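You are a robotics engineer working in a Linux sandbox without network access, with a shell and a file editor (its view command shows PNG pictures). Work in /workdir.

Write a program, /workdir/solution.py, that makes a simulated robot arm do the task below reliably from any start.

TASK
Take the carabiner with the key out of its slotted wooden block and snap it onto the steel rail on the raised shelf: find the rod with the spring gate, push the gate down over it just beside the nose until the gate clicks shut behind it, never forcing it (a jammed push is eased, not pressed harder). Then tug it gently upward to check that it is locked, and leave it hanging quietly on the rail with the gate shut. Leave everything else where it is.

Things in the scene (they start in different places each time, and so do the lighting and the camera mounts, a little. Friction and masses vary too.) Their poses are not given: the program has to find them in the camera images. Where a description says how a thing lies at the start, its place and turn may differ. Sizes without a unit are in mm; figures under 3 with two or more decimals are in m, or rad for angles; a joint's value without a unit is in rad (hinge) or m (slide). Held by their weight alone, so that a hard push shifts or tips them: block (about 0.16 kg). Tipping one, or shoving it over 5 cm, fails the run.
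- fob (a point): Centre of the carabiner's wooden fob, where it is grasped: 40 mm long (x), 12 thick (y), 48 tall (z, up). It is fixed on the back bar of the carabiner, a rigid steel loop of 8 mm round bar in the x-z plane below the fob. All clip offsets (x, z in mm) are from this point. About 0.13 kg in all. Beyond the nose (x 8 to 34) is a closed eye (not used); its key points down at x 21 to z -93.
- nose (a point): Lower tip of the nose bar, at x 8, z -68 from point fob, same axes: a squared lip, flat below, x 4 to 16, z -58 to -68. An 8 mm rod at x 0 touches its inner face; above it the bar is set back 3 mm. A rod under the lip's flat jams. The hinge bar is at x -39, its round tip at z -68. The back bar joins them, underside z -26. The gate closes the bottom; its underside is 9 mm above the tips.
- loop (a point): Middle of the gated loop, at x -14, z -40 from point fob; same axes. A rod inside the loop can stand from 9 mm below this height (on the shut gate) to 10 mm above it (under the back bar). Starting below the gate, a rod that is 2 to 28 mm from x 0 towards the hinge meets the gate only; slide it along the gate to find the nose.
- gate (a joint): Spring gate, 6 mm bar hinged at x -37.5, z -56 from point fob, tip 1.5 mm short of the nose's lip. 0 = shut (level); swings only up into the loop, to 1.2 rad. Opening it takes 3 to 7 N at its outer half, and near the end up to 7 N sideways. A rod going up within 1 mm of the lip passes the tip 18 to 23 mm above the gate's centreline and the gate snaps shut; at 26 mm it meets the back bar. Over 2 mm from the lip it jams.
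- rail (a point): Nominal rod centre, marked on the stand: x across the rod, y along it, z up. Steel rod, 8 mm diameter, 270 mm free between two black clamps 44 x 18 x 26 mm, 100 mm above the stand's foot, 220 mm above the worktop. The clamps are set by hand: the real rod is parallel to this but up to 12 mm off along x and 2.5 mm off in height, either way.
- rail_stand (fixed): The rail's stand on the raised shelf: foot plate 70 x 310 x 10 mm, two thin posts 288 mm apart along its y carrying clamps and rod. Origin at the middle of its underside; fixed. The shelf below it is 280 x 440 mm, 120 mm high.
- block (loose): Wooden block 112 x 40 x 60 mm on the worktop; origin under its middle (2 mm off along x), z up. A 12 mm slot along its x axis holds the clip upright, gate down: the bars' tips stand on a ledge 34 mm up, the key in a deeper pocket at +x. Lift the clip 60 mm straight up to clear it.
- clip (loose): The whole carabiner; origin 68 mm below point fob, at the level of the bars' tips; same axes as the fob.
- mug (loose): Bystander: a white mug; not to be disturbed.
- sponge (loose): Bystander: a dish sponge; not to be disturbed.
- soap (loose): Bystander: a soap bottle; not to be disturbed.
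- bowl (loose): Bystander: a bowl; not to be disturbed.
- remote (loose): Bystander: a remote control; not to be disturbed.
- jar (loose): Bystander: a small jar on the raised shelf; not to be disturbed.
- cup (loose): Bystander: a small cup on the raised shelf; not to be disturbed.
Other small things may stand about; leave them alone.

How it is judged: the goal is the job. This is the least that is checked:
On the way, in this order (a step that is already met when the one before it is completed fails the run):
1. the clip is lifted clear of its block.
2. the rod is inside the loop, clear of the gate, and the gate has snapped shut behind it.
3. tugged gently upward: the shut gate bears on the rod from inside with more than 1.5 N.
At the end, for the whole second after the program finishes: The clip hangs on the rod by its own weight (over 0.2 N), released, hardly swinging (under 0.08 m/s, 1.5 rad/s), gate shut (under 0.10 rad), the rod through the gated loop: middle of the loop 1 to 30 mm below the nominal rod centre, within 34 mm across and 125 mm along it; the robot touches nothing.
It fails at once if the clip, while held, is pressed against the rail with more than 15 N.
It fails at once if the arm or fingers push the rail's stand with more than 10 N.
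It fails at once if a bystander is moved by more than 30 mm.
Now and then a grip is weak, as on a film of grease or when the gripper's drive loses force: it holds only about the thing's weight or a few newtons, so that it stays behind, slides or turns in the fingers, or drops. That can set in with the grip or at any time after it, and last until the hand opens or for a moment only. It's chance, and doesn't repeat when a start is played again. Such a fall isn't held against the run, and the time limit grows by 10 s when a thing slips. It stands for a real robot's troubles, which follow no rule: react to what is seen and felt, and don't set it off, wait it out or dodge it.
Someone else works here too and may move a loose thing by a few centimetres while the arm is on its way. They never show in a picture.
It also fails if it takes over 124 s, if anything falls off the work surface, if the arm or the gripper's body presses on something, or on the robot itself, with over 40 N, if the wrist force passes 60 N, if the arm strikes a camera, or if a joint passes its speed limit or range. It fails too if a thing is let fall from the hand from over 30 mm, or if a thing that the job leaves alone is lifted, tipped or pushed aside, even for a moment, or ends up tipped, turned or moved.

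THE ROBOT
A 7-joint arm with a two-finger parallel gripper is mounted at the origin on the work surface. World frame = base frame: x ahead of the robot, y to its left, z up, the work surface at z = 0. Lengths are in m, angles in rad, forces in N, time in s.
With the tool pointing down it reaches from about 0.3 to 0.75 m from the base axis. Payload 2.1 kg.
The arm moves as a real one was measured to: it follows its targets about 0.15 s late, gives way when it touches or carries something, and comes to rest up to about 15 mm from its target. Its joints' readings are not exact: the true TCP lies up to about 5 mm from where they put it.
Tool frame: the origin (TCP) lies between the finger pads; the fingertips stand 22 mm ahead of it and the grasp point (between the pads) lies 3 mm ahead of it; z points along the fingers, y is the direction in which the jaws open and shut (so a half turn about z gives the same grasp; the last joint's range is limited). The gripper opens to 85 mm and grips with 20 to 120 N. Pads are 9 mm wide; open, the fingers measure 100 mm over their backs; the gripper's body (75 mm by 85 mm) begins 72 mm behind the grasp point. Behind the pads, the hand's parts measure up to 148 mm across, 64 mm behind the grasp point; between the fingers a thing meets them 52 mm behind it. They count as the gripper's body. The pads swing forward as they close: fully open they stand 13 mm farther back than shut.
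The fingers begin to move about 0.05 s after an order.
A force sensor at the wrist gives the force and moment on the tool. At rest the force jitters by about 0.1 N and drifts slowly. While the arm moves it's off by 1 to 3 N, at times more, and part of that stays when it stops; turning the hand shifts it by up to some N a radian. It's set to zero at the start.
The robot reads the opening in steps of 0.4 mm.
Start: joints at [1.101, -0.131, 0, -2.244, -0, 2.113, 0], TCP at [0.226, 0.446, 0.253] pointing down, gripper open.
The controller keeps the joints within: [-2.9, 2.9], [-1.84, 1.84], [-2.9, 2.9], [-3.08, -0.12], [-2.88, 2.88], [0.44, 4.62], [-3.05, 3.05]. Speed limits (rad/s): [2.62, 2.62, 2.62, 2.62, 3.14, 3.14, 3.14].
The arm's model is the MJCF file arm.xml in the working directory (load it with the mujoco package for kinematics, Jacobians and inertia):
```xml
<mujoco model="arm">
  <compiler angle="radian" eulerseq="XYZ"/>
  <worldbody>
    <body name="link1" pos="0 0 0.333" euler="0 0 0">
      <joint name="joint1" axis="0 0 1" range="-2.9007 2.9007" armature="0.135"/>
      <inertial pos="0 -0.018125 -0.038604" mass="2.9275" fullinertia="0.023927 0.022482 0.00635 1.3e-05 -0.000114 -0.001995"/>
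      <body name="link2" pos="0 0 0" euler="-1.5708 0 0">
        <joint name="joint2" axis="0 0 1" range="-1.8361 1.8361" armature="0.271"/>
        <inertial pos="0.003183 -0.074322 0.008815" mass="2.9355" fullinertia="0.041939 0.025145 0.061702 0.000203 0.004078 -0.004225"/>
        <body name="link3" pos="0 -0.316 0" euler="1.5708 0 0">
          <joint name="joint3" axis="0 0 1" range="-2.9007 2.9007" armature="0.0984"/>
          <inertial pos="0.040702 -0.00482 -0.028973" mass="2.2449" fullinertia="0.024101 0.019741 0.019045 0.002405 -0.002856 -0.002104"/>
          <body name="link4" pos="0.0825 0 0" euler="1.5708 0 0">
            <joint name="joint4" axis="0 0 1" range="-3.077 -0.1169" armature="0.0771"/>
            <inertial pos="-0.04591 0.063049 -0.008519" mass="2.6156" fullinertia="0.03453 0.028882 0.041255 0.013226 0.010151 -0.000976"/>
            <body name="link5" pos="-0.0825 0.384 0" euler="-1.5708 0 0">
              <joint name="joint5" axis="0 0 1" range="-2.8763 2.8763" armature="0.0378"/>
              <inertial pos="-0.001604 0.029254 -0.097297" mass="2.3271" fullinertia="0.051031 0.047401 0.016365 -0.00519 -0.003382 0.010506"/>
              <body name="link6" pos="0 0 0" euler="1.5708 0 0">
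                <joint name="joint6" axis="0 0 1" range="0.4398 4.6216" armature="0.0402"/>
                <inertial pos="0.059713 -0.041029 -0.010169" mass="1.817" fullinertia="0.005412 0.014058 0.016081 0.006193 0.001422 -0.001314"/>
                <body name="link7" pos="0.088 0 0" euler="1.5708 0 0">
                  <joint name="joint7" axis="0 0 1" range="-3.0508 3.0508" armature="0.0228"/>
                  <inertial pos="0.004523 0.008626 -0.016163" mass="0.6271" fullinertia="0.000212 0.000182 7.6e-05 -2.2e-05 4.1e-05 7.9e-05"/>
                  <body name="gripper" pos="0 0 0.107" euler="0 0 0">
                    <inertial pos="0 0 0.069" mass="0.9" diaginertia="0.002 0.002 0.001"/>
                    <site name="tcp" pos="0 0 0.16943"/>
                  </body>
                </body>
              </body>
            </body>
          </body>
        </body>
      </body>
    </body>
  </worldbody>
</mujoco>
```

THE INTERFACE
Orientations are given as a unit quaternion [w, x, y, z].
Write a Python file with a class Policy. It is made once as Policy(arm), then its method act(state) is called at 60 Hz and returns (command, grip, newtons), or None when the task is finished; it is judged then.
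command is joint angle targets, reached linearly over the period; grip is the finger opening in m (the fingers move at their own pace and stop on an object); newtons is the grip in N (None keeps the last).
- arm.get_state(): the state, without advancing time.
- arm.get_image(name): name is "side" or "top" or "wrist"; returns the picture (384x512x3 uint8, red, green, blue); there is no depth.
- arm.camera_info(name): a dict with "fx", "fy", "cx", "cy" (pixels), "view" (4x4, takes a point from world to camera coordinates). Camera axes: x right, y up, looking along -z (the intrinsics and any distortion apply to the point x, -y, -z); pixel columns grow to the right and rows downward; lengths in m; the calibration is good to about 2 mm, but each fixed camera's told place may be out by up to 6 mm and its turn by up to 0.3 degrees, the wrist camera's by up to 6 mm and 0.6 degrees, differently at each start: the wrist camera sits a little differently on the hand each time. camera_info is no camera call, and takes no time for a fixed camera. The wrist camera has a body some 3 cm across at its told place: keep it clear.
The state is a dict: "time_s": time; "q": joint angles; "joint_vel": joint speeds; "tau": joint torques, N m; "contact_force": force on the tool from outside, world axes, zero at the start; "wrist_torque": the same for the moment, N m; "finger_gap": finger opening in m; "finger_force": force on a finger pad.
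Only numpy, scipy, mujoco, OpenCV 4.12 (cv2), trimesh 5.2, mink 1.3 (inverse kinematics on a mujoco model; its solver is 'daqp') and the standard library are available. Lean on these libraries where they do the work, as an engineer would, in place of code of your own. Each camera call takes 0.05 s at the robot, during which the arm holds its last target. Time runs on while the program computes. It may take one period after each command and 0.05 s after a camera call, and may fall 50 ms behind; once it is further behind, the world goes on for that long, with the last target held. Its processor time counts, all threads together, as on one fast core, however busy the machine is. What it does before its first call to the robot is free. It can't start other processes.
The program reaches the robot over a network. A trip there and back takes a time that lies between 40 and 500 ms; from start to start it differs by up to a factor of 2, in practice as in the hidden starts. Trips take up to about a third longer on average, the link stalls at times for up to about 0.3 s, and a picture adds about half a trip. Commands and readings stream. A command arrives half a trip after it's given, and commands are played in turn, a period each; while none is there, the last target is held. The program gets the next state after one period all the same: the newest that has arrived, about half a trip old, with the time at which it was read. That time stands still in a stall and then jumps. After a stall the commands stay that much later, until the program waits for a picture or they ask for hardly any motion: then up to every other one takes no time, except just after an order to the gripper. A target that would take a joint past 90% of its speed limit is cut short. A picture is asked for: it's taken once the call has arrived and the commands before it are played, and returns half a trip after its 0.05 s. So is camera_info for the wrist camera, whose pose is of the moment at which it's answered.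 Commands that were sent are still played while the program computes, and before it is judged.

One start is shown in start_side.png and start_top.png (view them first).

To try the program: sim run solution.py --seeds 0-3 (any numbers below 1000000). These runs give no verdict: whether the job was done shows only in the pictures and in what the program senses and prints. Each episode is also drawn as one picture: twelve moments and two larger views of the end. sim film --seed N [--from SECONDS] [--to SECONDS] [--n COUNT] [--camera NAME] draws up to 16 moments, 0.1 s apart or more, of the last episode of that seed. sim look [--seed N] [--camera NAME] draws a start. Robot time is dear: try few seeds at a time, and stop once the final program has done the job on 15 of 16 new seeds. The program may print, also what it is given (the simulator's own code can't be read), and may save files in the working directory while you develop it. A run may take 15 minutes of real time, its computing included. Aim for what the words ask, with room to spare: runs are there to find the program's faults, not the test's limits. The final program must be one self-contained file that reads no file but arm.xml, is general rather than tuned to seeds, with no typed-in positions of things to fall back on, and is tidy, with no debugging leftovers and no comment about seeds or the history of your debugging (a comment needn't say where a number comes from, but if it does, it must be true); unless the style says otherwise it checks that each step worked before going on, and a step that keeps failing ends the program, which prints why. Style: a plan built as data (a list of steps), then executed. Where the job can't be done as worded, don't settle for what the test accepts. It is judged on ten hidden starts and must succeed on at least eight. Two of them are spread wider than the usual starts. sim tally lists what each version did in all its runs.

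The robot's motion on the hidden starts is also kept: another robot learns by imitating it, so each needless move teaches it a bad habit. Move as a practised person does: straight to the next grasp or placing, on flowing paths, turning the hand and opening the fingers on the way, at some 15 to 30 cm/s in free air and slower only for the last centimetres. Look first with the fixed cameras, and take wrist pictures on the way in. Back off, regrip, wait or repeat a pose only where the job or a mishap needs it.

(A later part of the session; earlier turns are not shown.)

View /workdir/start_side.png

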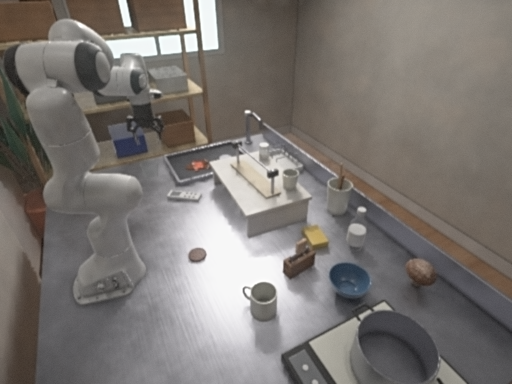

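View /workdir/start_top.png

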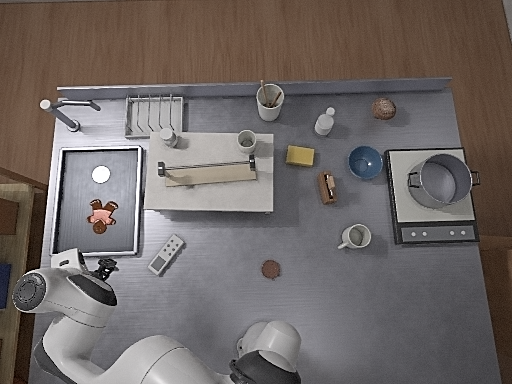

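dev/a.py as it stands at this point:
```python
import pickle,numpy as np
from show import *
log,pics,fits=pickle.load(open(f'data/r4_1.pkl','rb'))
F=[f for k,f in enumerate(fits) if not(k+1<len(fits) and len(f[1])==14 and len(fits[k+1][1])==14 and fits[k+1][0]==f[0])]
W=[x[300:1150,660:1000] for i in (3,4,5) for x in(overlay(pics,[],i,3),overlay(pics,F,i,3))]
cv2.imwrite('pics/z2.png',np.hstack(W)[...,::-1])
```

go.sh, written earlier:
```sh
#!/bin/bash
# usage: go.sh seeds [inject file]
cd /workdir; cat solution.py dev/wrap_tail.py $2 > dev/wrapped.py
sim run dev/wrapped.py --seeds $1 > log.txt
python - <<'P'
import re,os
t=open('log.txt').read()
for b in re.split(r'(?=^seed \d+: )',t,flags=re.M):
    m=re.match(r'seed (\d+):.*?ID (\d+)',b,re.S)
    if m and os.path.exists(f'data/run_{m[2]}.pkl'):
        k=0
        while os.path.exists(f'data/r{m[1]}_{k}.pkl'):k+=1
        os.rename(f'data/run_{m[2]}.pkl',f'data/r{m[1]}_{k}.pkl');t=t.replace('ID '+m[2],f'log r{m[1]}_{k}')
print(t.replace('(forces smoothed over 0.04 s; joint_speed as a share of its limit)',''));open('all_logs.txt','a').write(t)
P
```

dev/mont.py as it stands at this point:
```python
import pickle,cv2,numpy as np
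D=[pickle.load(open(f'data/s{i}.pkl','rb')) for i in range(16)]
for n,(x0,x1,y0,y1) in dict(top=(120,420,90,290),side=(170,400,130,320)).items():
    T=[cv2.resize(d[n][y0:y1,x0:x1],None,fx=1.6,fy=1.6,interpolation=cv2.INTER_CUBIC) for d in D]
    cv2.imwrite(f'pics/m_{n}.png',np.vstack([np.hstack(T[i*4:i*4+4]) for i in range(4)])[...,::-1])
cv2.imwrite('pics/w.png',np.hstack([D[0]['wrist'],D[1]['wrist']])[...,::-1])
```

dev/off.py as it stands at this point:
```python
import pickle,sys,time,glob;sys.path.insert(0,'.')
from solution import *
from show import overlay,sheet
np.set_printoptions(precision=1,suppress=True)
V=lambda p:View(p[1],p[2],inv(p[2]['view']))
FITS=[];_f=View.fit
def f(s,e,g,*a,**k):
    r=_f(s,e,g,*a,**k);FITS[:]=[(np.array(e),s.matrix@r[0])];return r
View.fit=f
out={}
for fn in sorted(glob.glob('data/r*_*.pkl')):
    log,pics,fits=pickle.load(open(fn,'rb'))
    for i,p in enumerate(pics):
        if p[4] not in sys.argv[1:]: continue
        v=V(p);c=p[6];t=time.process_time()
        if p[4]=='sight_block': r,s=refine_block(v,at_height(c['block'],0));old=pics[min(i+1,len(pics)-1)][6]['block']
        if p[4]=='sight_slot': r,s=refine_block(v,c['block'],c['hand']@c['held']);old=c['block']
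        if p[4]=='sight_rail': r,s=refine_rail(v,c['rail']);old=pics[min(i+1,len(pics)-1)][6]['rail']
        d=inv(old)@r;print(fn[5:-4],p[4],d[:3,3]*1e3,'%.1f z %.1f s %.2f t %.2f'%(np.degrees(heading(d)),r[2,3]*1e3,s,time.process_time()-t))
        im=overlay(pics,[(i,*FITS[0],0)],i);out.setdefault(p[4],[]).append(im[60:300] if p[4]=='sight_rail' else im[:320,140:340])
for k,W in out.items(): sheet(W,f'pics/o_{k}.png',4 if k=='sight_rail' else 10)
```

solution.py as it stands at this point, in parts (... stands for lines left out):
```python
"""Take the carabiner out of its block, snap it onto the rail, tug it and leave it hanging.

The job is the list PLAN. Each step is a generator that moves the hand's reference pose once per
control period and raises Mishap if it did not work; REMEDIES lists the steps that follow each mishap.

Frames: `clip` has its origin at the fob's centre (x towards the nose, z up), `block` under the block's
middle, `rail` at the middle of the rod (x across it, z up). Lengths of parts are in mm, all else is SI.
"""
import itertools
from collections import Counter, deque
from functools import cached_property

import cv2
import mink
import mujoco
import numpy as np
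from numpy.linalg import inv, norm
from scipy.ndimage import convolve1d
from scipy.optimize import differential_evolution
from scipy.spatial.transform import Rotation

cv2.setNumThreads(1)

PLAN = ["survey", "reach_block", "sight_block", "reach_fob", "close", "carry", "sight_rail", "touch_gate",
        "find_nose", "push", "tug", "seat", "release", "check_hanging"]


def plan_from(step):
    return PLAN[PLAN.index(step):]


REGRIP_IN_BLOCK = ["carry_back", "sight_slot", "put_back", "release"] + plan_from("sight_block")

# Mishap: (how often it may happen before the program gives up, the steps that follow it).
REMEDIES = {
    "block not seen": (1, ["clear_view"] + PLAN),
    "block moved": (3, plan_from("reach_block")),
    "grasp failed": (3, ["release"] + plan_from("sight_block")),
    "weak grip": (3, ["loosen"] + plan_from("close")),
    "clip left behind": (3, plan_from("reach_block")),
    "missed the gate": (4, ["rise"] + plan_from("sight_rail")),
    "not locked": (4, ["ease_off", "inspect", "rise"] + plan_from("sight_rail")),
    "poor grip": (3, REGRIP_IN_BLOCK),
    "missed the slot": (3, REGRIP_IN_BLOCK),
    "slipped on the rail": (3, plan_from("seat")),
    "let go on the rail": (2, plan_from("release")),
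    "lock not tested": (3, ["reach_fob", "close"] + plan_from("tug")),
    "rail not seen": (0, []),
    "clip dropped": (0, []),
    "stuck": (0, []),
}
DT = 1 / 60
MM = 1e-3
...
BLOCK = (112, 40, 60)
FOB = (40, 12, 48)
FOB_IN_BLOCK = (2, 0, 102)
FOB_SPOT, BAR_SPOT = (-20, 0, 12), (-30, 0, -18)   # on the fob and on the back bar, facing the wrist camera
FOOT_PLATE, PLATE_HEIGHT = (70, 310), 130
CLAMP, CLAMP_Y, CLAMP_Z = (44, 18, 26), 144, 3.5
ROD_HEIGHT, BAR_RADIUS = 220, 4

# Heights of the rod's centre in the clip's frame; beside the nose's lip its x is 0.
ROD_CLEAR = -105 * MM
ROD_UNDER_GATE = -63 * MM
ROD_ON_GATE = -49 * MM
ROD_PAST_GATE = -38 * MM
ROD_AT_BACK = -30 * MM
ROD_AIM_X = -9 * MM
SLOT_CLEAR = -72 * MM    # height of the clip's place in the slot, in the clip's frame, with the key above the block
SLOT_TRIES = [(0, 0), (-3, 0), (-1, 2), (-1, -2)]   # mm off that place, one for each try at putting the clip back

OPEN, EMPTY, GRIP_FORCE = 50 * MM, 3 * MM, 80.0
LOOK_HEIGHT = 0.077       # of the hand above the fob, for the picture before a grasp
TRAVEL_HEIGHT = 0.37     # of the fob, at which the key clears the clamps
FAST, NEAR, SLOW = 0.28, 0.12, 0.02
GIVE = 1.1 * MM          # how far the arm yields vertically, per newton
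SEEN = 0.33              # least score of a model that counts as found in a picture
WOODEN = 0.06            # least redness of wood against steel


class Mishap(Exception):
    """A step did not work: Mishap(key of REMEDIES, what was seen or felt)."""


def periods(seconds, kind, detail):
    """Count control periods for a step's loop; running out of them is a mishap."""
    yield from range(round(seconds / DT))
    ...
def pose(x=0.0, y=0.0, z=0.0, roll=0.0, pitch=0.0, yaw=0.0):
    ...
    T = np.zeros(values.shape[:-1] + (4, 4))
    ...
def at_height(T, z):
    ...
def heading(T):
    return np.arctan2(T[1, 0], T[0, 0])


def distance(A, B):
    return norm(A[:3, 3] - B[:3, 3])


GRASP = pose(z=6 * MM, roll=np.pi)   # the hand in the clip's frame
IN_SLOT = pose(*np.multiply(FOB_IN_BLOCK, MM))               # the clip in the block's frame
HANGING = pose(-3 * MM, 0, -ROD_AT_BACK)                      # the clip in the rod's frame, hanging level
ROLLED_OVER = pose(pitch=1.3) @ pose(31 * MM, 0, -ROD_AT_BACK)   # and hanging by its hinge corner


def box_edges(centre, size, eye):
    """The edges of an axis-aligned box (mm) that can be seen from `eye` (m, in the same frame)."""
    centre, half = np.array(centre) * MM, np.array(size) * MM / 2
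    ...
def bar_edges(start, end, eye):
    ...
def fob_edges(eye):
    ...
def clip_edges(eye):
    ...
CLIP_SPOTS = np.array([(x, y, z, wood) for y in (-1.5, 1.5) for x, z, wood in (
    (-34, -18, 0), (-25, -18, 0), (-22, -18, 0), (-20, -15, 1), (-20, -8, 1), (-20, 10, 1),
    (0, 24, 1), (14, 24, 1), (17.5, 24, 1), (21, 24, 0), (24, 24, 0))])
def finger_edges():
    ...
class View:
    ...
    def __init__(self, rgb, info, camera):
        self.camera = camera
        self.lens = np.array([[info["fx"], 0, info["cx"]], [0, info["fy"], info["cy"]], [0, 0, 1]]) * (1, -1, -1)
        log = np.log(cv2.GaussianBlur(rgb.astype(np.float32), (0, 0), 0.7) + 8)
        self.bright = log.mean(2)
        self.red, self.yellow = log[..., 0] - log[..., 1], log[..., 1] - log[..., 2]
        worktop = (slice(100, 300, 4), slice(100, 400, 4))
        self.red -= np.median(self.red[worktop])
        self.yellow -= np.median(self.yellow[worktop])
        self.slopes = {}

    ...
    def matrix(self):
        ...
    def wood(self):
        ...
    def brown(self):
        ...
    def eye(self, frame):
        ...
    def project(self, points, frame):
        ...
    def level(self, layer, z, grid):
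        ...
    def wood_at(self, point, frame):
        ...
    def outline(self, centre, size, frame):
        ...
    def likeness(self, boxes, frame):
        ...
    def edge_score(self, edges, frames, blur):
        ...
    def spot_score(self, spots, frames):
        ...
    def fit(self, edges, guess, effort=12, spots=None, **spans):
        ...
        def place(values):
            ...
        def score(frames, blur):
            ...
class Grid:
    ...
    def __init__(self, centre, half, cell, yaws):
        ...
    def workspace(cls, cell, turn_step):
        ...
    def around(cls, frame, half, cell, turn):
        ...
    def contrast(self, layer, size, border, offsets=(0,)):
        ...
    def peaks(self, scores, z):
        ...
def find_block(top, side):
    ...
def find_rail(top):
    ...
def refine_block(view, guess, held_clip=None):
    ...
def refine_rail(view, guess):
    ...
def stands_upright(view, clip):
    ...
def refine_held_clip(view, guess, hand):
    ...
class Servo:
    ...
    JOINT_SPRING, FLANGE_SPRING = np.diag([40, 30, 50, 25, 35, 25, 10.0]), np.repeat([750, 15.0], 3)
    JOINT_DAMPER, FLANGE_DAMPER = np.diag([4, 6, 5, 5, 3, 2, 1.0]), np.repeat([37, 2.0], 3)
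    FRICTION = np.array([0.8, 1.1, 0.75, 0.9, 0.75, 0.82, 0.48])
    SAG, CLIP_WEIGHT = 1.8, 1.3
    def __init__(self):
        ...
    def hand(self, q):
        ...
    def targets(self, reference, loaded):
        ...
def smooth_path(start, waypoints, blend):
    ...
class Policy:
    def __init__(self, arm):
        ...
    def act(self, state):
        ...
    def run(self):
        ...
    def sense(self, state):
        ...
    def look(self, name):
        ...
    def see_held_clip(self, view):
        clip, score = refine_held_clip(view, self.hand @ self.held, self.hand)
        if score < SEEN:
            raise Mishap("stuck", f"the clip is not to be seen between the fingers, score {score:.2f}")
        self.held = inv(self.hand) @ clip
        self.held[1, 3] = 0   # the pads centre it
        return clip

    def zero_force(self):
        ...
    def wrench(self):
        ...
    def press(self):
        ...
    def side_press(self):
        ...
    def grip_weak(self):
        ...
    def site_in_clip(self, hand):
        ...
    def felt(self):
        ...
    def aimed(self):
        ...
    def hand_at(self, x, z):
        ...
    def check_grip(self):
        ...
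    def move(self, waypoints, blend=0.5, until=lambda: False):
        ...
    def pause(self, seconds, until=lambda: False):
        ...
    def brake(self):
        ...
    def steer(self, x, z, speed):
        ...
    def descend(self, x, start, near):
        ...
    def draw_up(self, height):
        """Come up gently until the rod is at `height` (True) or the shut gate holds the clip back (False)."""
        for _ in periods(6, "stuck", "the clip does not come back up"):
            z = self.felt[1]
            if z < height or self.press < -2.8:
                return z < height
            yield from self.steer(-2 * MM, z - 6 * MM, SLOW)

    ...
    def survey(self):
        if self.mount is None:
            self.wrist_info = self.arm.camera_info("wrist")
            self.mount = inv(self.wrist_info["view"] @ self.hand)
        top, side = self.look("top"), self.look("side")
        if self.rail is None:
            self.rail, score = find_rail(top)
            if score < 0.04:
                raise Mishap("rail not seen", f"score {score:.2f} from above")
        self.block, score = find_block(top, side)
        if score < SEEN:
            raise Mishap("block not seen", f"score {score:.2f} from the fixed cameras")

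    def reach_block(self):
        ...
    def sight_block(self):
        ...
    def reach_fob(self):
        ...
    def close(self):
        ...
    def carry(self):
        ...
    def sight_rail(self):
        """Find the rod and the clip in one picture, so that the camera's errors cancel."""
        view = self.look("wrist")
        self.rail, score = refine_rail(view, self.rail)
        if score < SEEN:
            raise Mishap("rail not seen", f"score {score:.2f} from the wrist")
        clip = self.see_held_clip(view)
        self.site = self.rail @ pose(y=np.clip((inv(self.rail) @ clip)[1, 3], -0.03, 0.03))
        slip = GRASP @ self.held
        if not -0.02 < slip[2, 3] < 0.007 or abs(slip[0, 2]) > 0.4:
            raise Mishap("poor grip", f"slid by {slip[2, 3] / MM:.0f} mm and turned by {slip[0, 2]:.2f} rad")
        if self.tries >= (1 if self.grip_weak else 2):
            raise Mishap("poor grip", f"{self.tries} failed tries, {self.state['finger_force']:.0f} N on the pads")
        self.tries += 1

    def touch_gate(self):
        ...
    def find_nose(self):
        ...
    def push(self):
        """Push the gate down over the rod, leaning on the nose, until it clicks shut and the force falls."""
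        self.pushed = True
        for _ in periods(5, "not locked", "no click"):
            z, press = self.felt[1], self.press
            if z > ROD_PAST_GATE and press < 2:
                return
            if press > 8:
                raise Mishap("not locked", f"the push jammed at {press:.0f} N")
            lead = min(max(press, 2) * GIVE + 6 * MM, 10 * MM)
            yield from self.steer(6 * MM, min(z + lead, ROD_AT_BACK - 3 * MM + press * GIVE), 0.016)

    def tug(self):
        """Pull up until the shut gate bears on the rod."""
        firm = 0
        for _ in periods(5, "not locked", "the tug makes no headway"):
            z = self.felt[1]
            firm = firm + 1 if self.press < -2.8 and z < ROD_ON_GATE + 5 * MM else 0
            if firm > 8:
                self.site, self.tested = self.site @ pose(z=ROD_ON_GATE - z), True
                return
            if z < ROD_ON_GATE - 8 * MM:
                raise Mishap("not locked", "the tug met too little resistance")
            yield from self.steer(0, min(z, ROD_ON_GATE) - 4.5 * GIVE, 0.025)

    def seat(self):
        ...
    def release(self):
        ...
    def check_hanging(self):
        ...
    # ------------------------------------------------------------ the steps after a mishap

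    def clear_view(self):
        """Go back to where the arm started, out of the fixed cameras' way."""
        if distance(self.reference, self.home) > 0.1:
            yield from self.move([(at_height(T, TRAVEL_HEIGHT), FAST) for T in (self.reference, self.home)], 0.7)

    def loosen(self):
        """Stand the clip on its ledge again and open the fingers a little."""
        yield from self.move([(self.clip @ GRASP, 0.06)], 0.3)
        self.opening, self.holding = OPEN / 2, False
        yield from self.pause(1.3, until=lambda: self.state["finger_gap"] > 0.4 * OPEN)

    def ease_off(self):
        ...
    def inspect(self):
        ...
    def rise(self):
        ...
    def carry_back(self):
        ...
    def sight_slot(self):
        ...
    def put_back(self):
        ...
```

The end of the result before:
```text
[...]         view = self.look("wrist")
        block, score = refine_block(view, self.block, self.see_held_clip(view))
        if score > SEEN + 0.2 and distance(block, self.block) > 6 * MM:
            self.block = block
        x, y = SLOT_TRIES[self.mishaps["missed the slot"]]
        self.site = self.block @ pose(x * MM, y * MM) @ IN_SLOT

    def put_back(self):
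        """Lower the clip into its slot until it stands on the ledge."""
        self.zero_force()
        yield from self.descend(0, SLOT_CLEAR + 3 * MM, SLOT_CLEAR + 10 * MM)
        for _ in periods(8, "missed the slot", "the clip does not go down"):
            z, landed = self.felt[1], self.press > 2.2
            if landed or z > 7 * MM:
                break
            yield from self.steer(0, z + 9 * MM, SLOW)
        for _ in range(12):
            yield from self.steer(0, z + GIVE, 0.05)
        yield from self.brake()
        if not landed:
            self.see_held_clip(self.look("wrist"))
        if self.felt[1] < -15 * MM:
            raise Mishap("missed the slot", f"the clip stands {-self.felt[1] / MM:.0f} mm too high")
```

```bash
cd /workdir; python - <<'E'
s=open('solution.py').read()
def rep(a,b):
    global s
    assert a in s,a
    s=s.replace(a,b)
rep('''        worktop = (slice(100, 300, 4), slice(100, 400, 4))
        self.red -= np.median(self.red[worktop])
        self.yellow -= np.median(self.yellow[worktop])
''','''        colours = np.c_[self.red[::4, ::4].ravel(), self.yellow[::4, ::4].ravel()]
        strength = norm(colours, axis=1)
        tint = np.median(colours[strength <= np.quantile(strength, 0.6)], 0)   # of the light, on the grey things
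        self.red -= tint[0]
        self.yellow -= tint[1]
''')
rep('''        clip, score = refine_held_clip(view, self.hand @ self.held, self.hand)
        if score < SEEN:
            raise Mishap("stuck", f"the clip is not to be seen between the fingers, score {score:.2f}")
        self.held = inv(self.hand) @ clip
        self.held[1, 3] = 0   # the pads centre it
        return clip
''','''        """Update how the clip sits in the hand, if the picture shows it plainly, and return its pose."""
        clip, score = refine_held_clip(view, self.hand @ self.held, self.hand)
        if score > SEEN:
            self.held = inv(self.hand) @ clip
            self.held[1, 3] = 0   # the pads centre it
        return self.hand @ self.held
''')
rep('''    "rail not seen": (0, []),
''','')
rep('''    "missed the gate": (4''','''    "rail not seen": (1, ["widen_view"] + plan_from("sight_rail")),
    "missed the gate": (4''')
rep('''raise Mishap("rail not seen", f"score {score:.2f} from above")''','''raise Mishap("stuck", f"no rail in the top picture, score {score:.2f}")''')
rep('''        self.rail, score = refine_rail(view, self.rail)
        if score < SEEN:
            raise Mishap("rail not seen", f"score {score:.2f} from the wrist")
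        clip = self.see_held_clip(view)
''','''        rail, score = refine_rail(view, self.rail)
        if score < SEEN:
            raise Mishap("rail not seen", f"score {score:.2f} from the wrist")
        self.rail, clip = rail, self.see_held_clip(view)
''')
rep('''    def loosen(self):''','''    def widen_view(self):
        yield from self.move([(pose(z=0.06) @ self.reference, NEAR)])

    def loosen(self):''')
rep('''            firm = firm + 1 if self.press < -2.8 and z < ROD_ON_GATE + 5 * MM else 0
            if firm > 8:
''','''            firm = firm + 1 if self.press < -PULL else 0
            if firm > 8 and z > ROD_ON_GATE + 5 * MM:
                raise Mishap("not locked", "the tug met something too soon")
            if firm > 8:
''')
rep('self.steer(0, min(z, ROD_ON_GATE) - 4.5 * GIVE, 0.025)','self.steer(0, max(min(z, ROD_ON_GATE) - 4.5 * GIVE, z - 8 * MM), SLOW)')
rep('self.press < -2.8','self.press < -PULL')
rep('''        self.pushed = True
        for _ in periods(5''','''        self.pushed, overdue = True, 0
        for _ in periods(5''')
rep('''            if press > 8:
                raise Mishap("not locked", f"the push jammed at {press:.0f} N")
''','''            overdue += z > ROD_PAST_GATE + 2 * MM
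            if press > JAM or overdue > 0.6 / DT:
                raise Mishap("not locked", f"the push jammed at {press:.0f} N")
''')
a=s.index('ROD_AIM_X = ');b=s.index('class Mishap')
s=s[:a]+'''ROD_AIM_X = -9 * MM   # where the gate first meets the rod

# Putting the clip back: the height of its place in the slot, in the clip's frame, while the key is above
# the block; and the offsets (x, y in mm) from that place for one try after another.
SLOT_CLEAR = -72 * MM
SLOT_TRIES = [(0, 0), (-3, 0), (-1, 2), (-1, -2)]

OPEN, EMPTY = 50 * MM, 3 * MM          # finger openings
GRIP_FORCE, JAM, PULL = 80.0, 8.0, 2.8   # N: on the pads, of a push that is eased, of a tug that counts
FAST, NEAR, SLOW = 0.28, 0.12, 0.02    # m/s: in free air, near things, in contact
LOOK_HEIGHT = 0.077    # of the hand above its grasp, for the picture before it
TRAVEL_HEIGHT = 0.37   # of the hand, at which the key clears the clamps
GIVE = 1.1 * MM        # how far the arm yields vertically, per newton
SEEN = 0.33            # least score of a model that counts as found in a picture
WOODEN = 0.06          # least redness of wood against steel


'''+s[b:]
rep('''OPEN, EMPTY = 50 * MM, 3 * MM          #''','''OPEN, EMPTY = 50 * MM, 3 * MM            #''')
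rep('''0.28, 0.12, 0.02    #''','''0.28, 0.12, 0.02      #''')
rep('''GRASP = pose(z=6 * MM, roll=np.pi)   # the hand in the clip's frame
IN_SLOT = pose(*np.multiply(FOB_IN_BLOCK, MM))               # the clip in the block's frame
HANGING = pose(-3 * MM, 0, -ROD_AT_BACK)                      # the clip''','''GRASP = pose(z=6 * MM, roll=np.pi)                               # the hand in the clip's frame
IN_SLOT = pose(*np.multiply(FOB_IN_BLOCK, MM))                   # the clip in the block's frame
HANGING = pose(-3 * MM, 0, -ROD_AT_BACK)                         # the clip''')
rep('''The job is the list PLAN. Each step is a generator that moves the hand's reference pose once per
control period and raises Mishap if it did not work; REMEDIES lists the steps that follow each mishap.''','''The job is the list PLAN. Each step is a method of Policy; one that moves the hand yields once per control
period. A step that did not work raises Mishap, and REMEDIES lists the steps that follow each mishap.''')
rep('''all else is SI.
''','''all else is SI.
The clip is taken to stand with its nose pointing away from the robot, within a quarter turn either way.
''')
open('solution.py','w').write(s)
E
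awk 'length>120' solution.py
cat > dev/a.py <<'E'
import pickle,sys,glob;sys.path.insert(0,'.')
from solution import *
np.set_printoptions(precision=2,suppress=True)
for i in range(16):
    d=pickle.load(open(f'data/s{i}.pkl','rb'));V=lambda n:View(d[n],d[n+'_i'],inv(d[n+'_i']['view']));top,side=V('top'),V('side')
    b,s=find_block(top,side);r,s2=find_rail(top);print(i,b[:2,3],'%.2f'%s,r[:2,3],'%.2f'%s2)
boxes=[((0,0,30),BLOCK,1.)];print([side.likeness(boxes,pose(x,y)) for x,y in((.1,-.7),(.4,-.7),(.8,-.3),(.1,.7))])
V=lambda p:View(p[1],p[2],inv(p[2]['view']));R={}
for fn in sorted(glob.glob('data/r*_*.pkl')):
    log,pics,fits=pickle.load(open(fn,'rb'))
    for p in pics[2:]:
        v=V(p);c=p[6]
        if p[4] in('sight_rail','inspect'):
            T,s=refine_held_clip(v,c['hand']@c['held'],c['hand']);R.setdefault('held',[]).append(s)
        if p[4]=='sight_rail': R.setdefault('rail',[]).append(refine_rail(v,c['rail'])[1])
        if p[4]=='sight_block':
            b,s=refine_block(v,c['block']);R.setdefault('block',[]).append(s);g=b@IN_SLOT;T,_=v.fit(fob_edges(v.eye(g)),g,20,x=.007,y=.007,roll=.12);R.setdefault('stands',[]).append(v.wood_at(FOB_SPOT,T)-v.wood_at(BAR_SPOT,T))
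for k,v in R.items(): print(k,len(v),np.sort(v)[:8],np.median(v))
E
python dev/a.py
cat > dev/inj2.py <<'E'

_p=_Base.push;_n=[0]
def push(s):
    _n[0]+=1
    if _n[0]==1: s.site=s.site@pose(x=.013)
    return _p(s)
_Base.push=push
E
dev/go.sh 16 dev/inj2.py | grep -v drawn; python dev/show.py r16_0 11 30
```

View /workdir/pics/z.png

```text
0 [ 0.47 -0.11] 0.80 [0.57 0.19] 0.13
1 [ 0.52 -0.2 ] 0.75 [0.56 0.11] 0.15
2 [ 0.45 -0.2 ] 0.79 [0.47 0.09] 0.15
3 [ 0.56 -0.22] 0.75 [0.5  0.15] 0.12
4 [ 0.5 -0.2] 0.75 [0.59 0.15] 0.15
5 [ 0.48 -0.27] 0.70 [0.54 0.11] 0.14
6 [ 0.35 -0.28] 0.77 [0.51 0.18] 0.15
7 [ 0.44 -0.17] 0.80 [0.46 0.18] 0.14
8 [ 0.46 -0.26] 0.78 [0.59 0.18] 0.12
9 [ 0.51 -0.24] 0.61 [0.59 0.22] 0.12
10 [ 0.48 -0.21] 0.78 [0.59 0.11] 0.13
11 [ 0.39 -0.29] 0.74 [0.48 0.13] 0.12
12 [ 0.53 -0.15] 0.78 [0.52 0.13] 0.13
13 [ 0.45 -0.17] 0.74 [0.52 0.19] 0.11
14 [ 0.51 -0.14] 0.77 [0.57 0.16] 0.19
15 [ 0.49 -0.3 ] 0.69 [0.57 0.15] 0.12
[np.float32(0.0), np.float32(0.23300675), np.float32(0.20719562), np.float32(0.5153677)]
block 42 [0.46 0.52 0.52 0.52 0.53 0.53 0.54 0.54] 0.5584928
stands 42 [-0.02  0.    0.01  0.11  0.12  0.12  0.13  0.13] 0.18221317
held 43 [0.44 0.45 0.45 0.45 0.46 0.46 0.46 0.46] 0.49247395741207
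rail 38 [0.42 0.42 0.42 0.45 0.45 0.45 0.46 0.46] 0.47491813
seed 16: ran (22.36 s, 0.68 s of it while the program computed)
  peaks : {'wrist_N': 5.9, 'joint_speed': 0.27}
  printed:
    log r16_0
       fit sight_block 12 [2.4 0.1 1. ] [ 0. -0.  0.] 0.44
       fit sight_block 10 [11.1 -1.1  7.2] [ 0.   0.  -2.2] 0.56
       fit sight_block 9 [1.5 0.3 0. ] [-1.4 -0.  -0. ] 0.57
       fit sight_rail 26 [-0.9  3.7  3.5] [ 0.   0.  -0.3] 0.45
       fit sight_rail 14 [ 1.3  0.2 -3.2] [-0.  -0.2 -0. ] 0.46
       fit sight_rail 14 [ 3.3  0.5 -7.9] [0. 1. 0.] 0.49
       fit check_hanging 14 [ 5.2 -3.   0. ] [ 2.  -4.3  0.1] 0.45
       fit check_hanging 11 [-0.1 -1.9 -8.8] [0.  9.1 0. ] 0.50
    Done: the clip is locked and hangs on the rail.
    survey 0.0, reach_block 0.8, sight_block 4.5, reach_fob 4.9, close 6.0, carry 6.6, sight_rail 9.5, touch_gate 9.8, find_nose 11.6, push 12.8, tug 15.0, seat 16.6, release 17.8, check_hanging 18.9
    peak {'touch_gate': 1.8, 'find_nose': 3.9, 'push': 5.5, 'tug': 8.7, 'seat': 5.0}
    shift [('find_nose', [0.0, -3.0]), ('push', [13.6, 0.0])]
1 run
```

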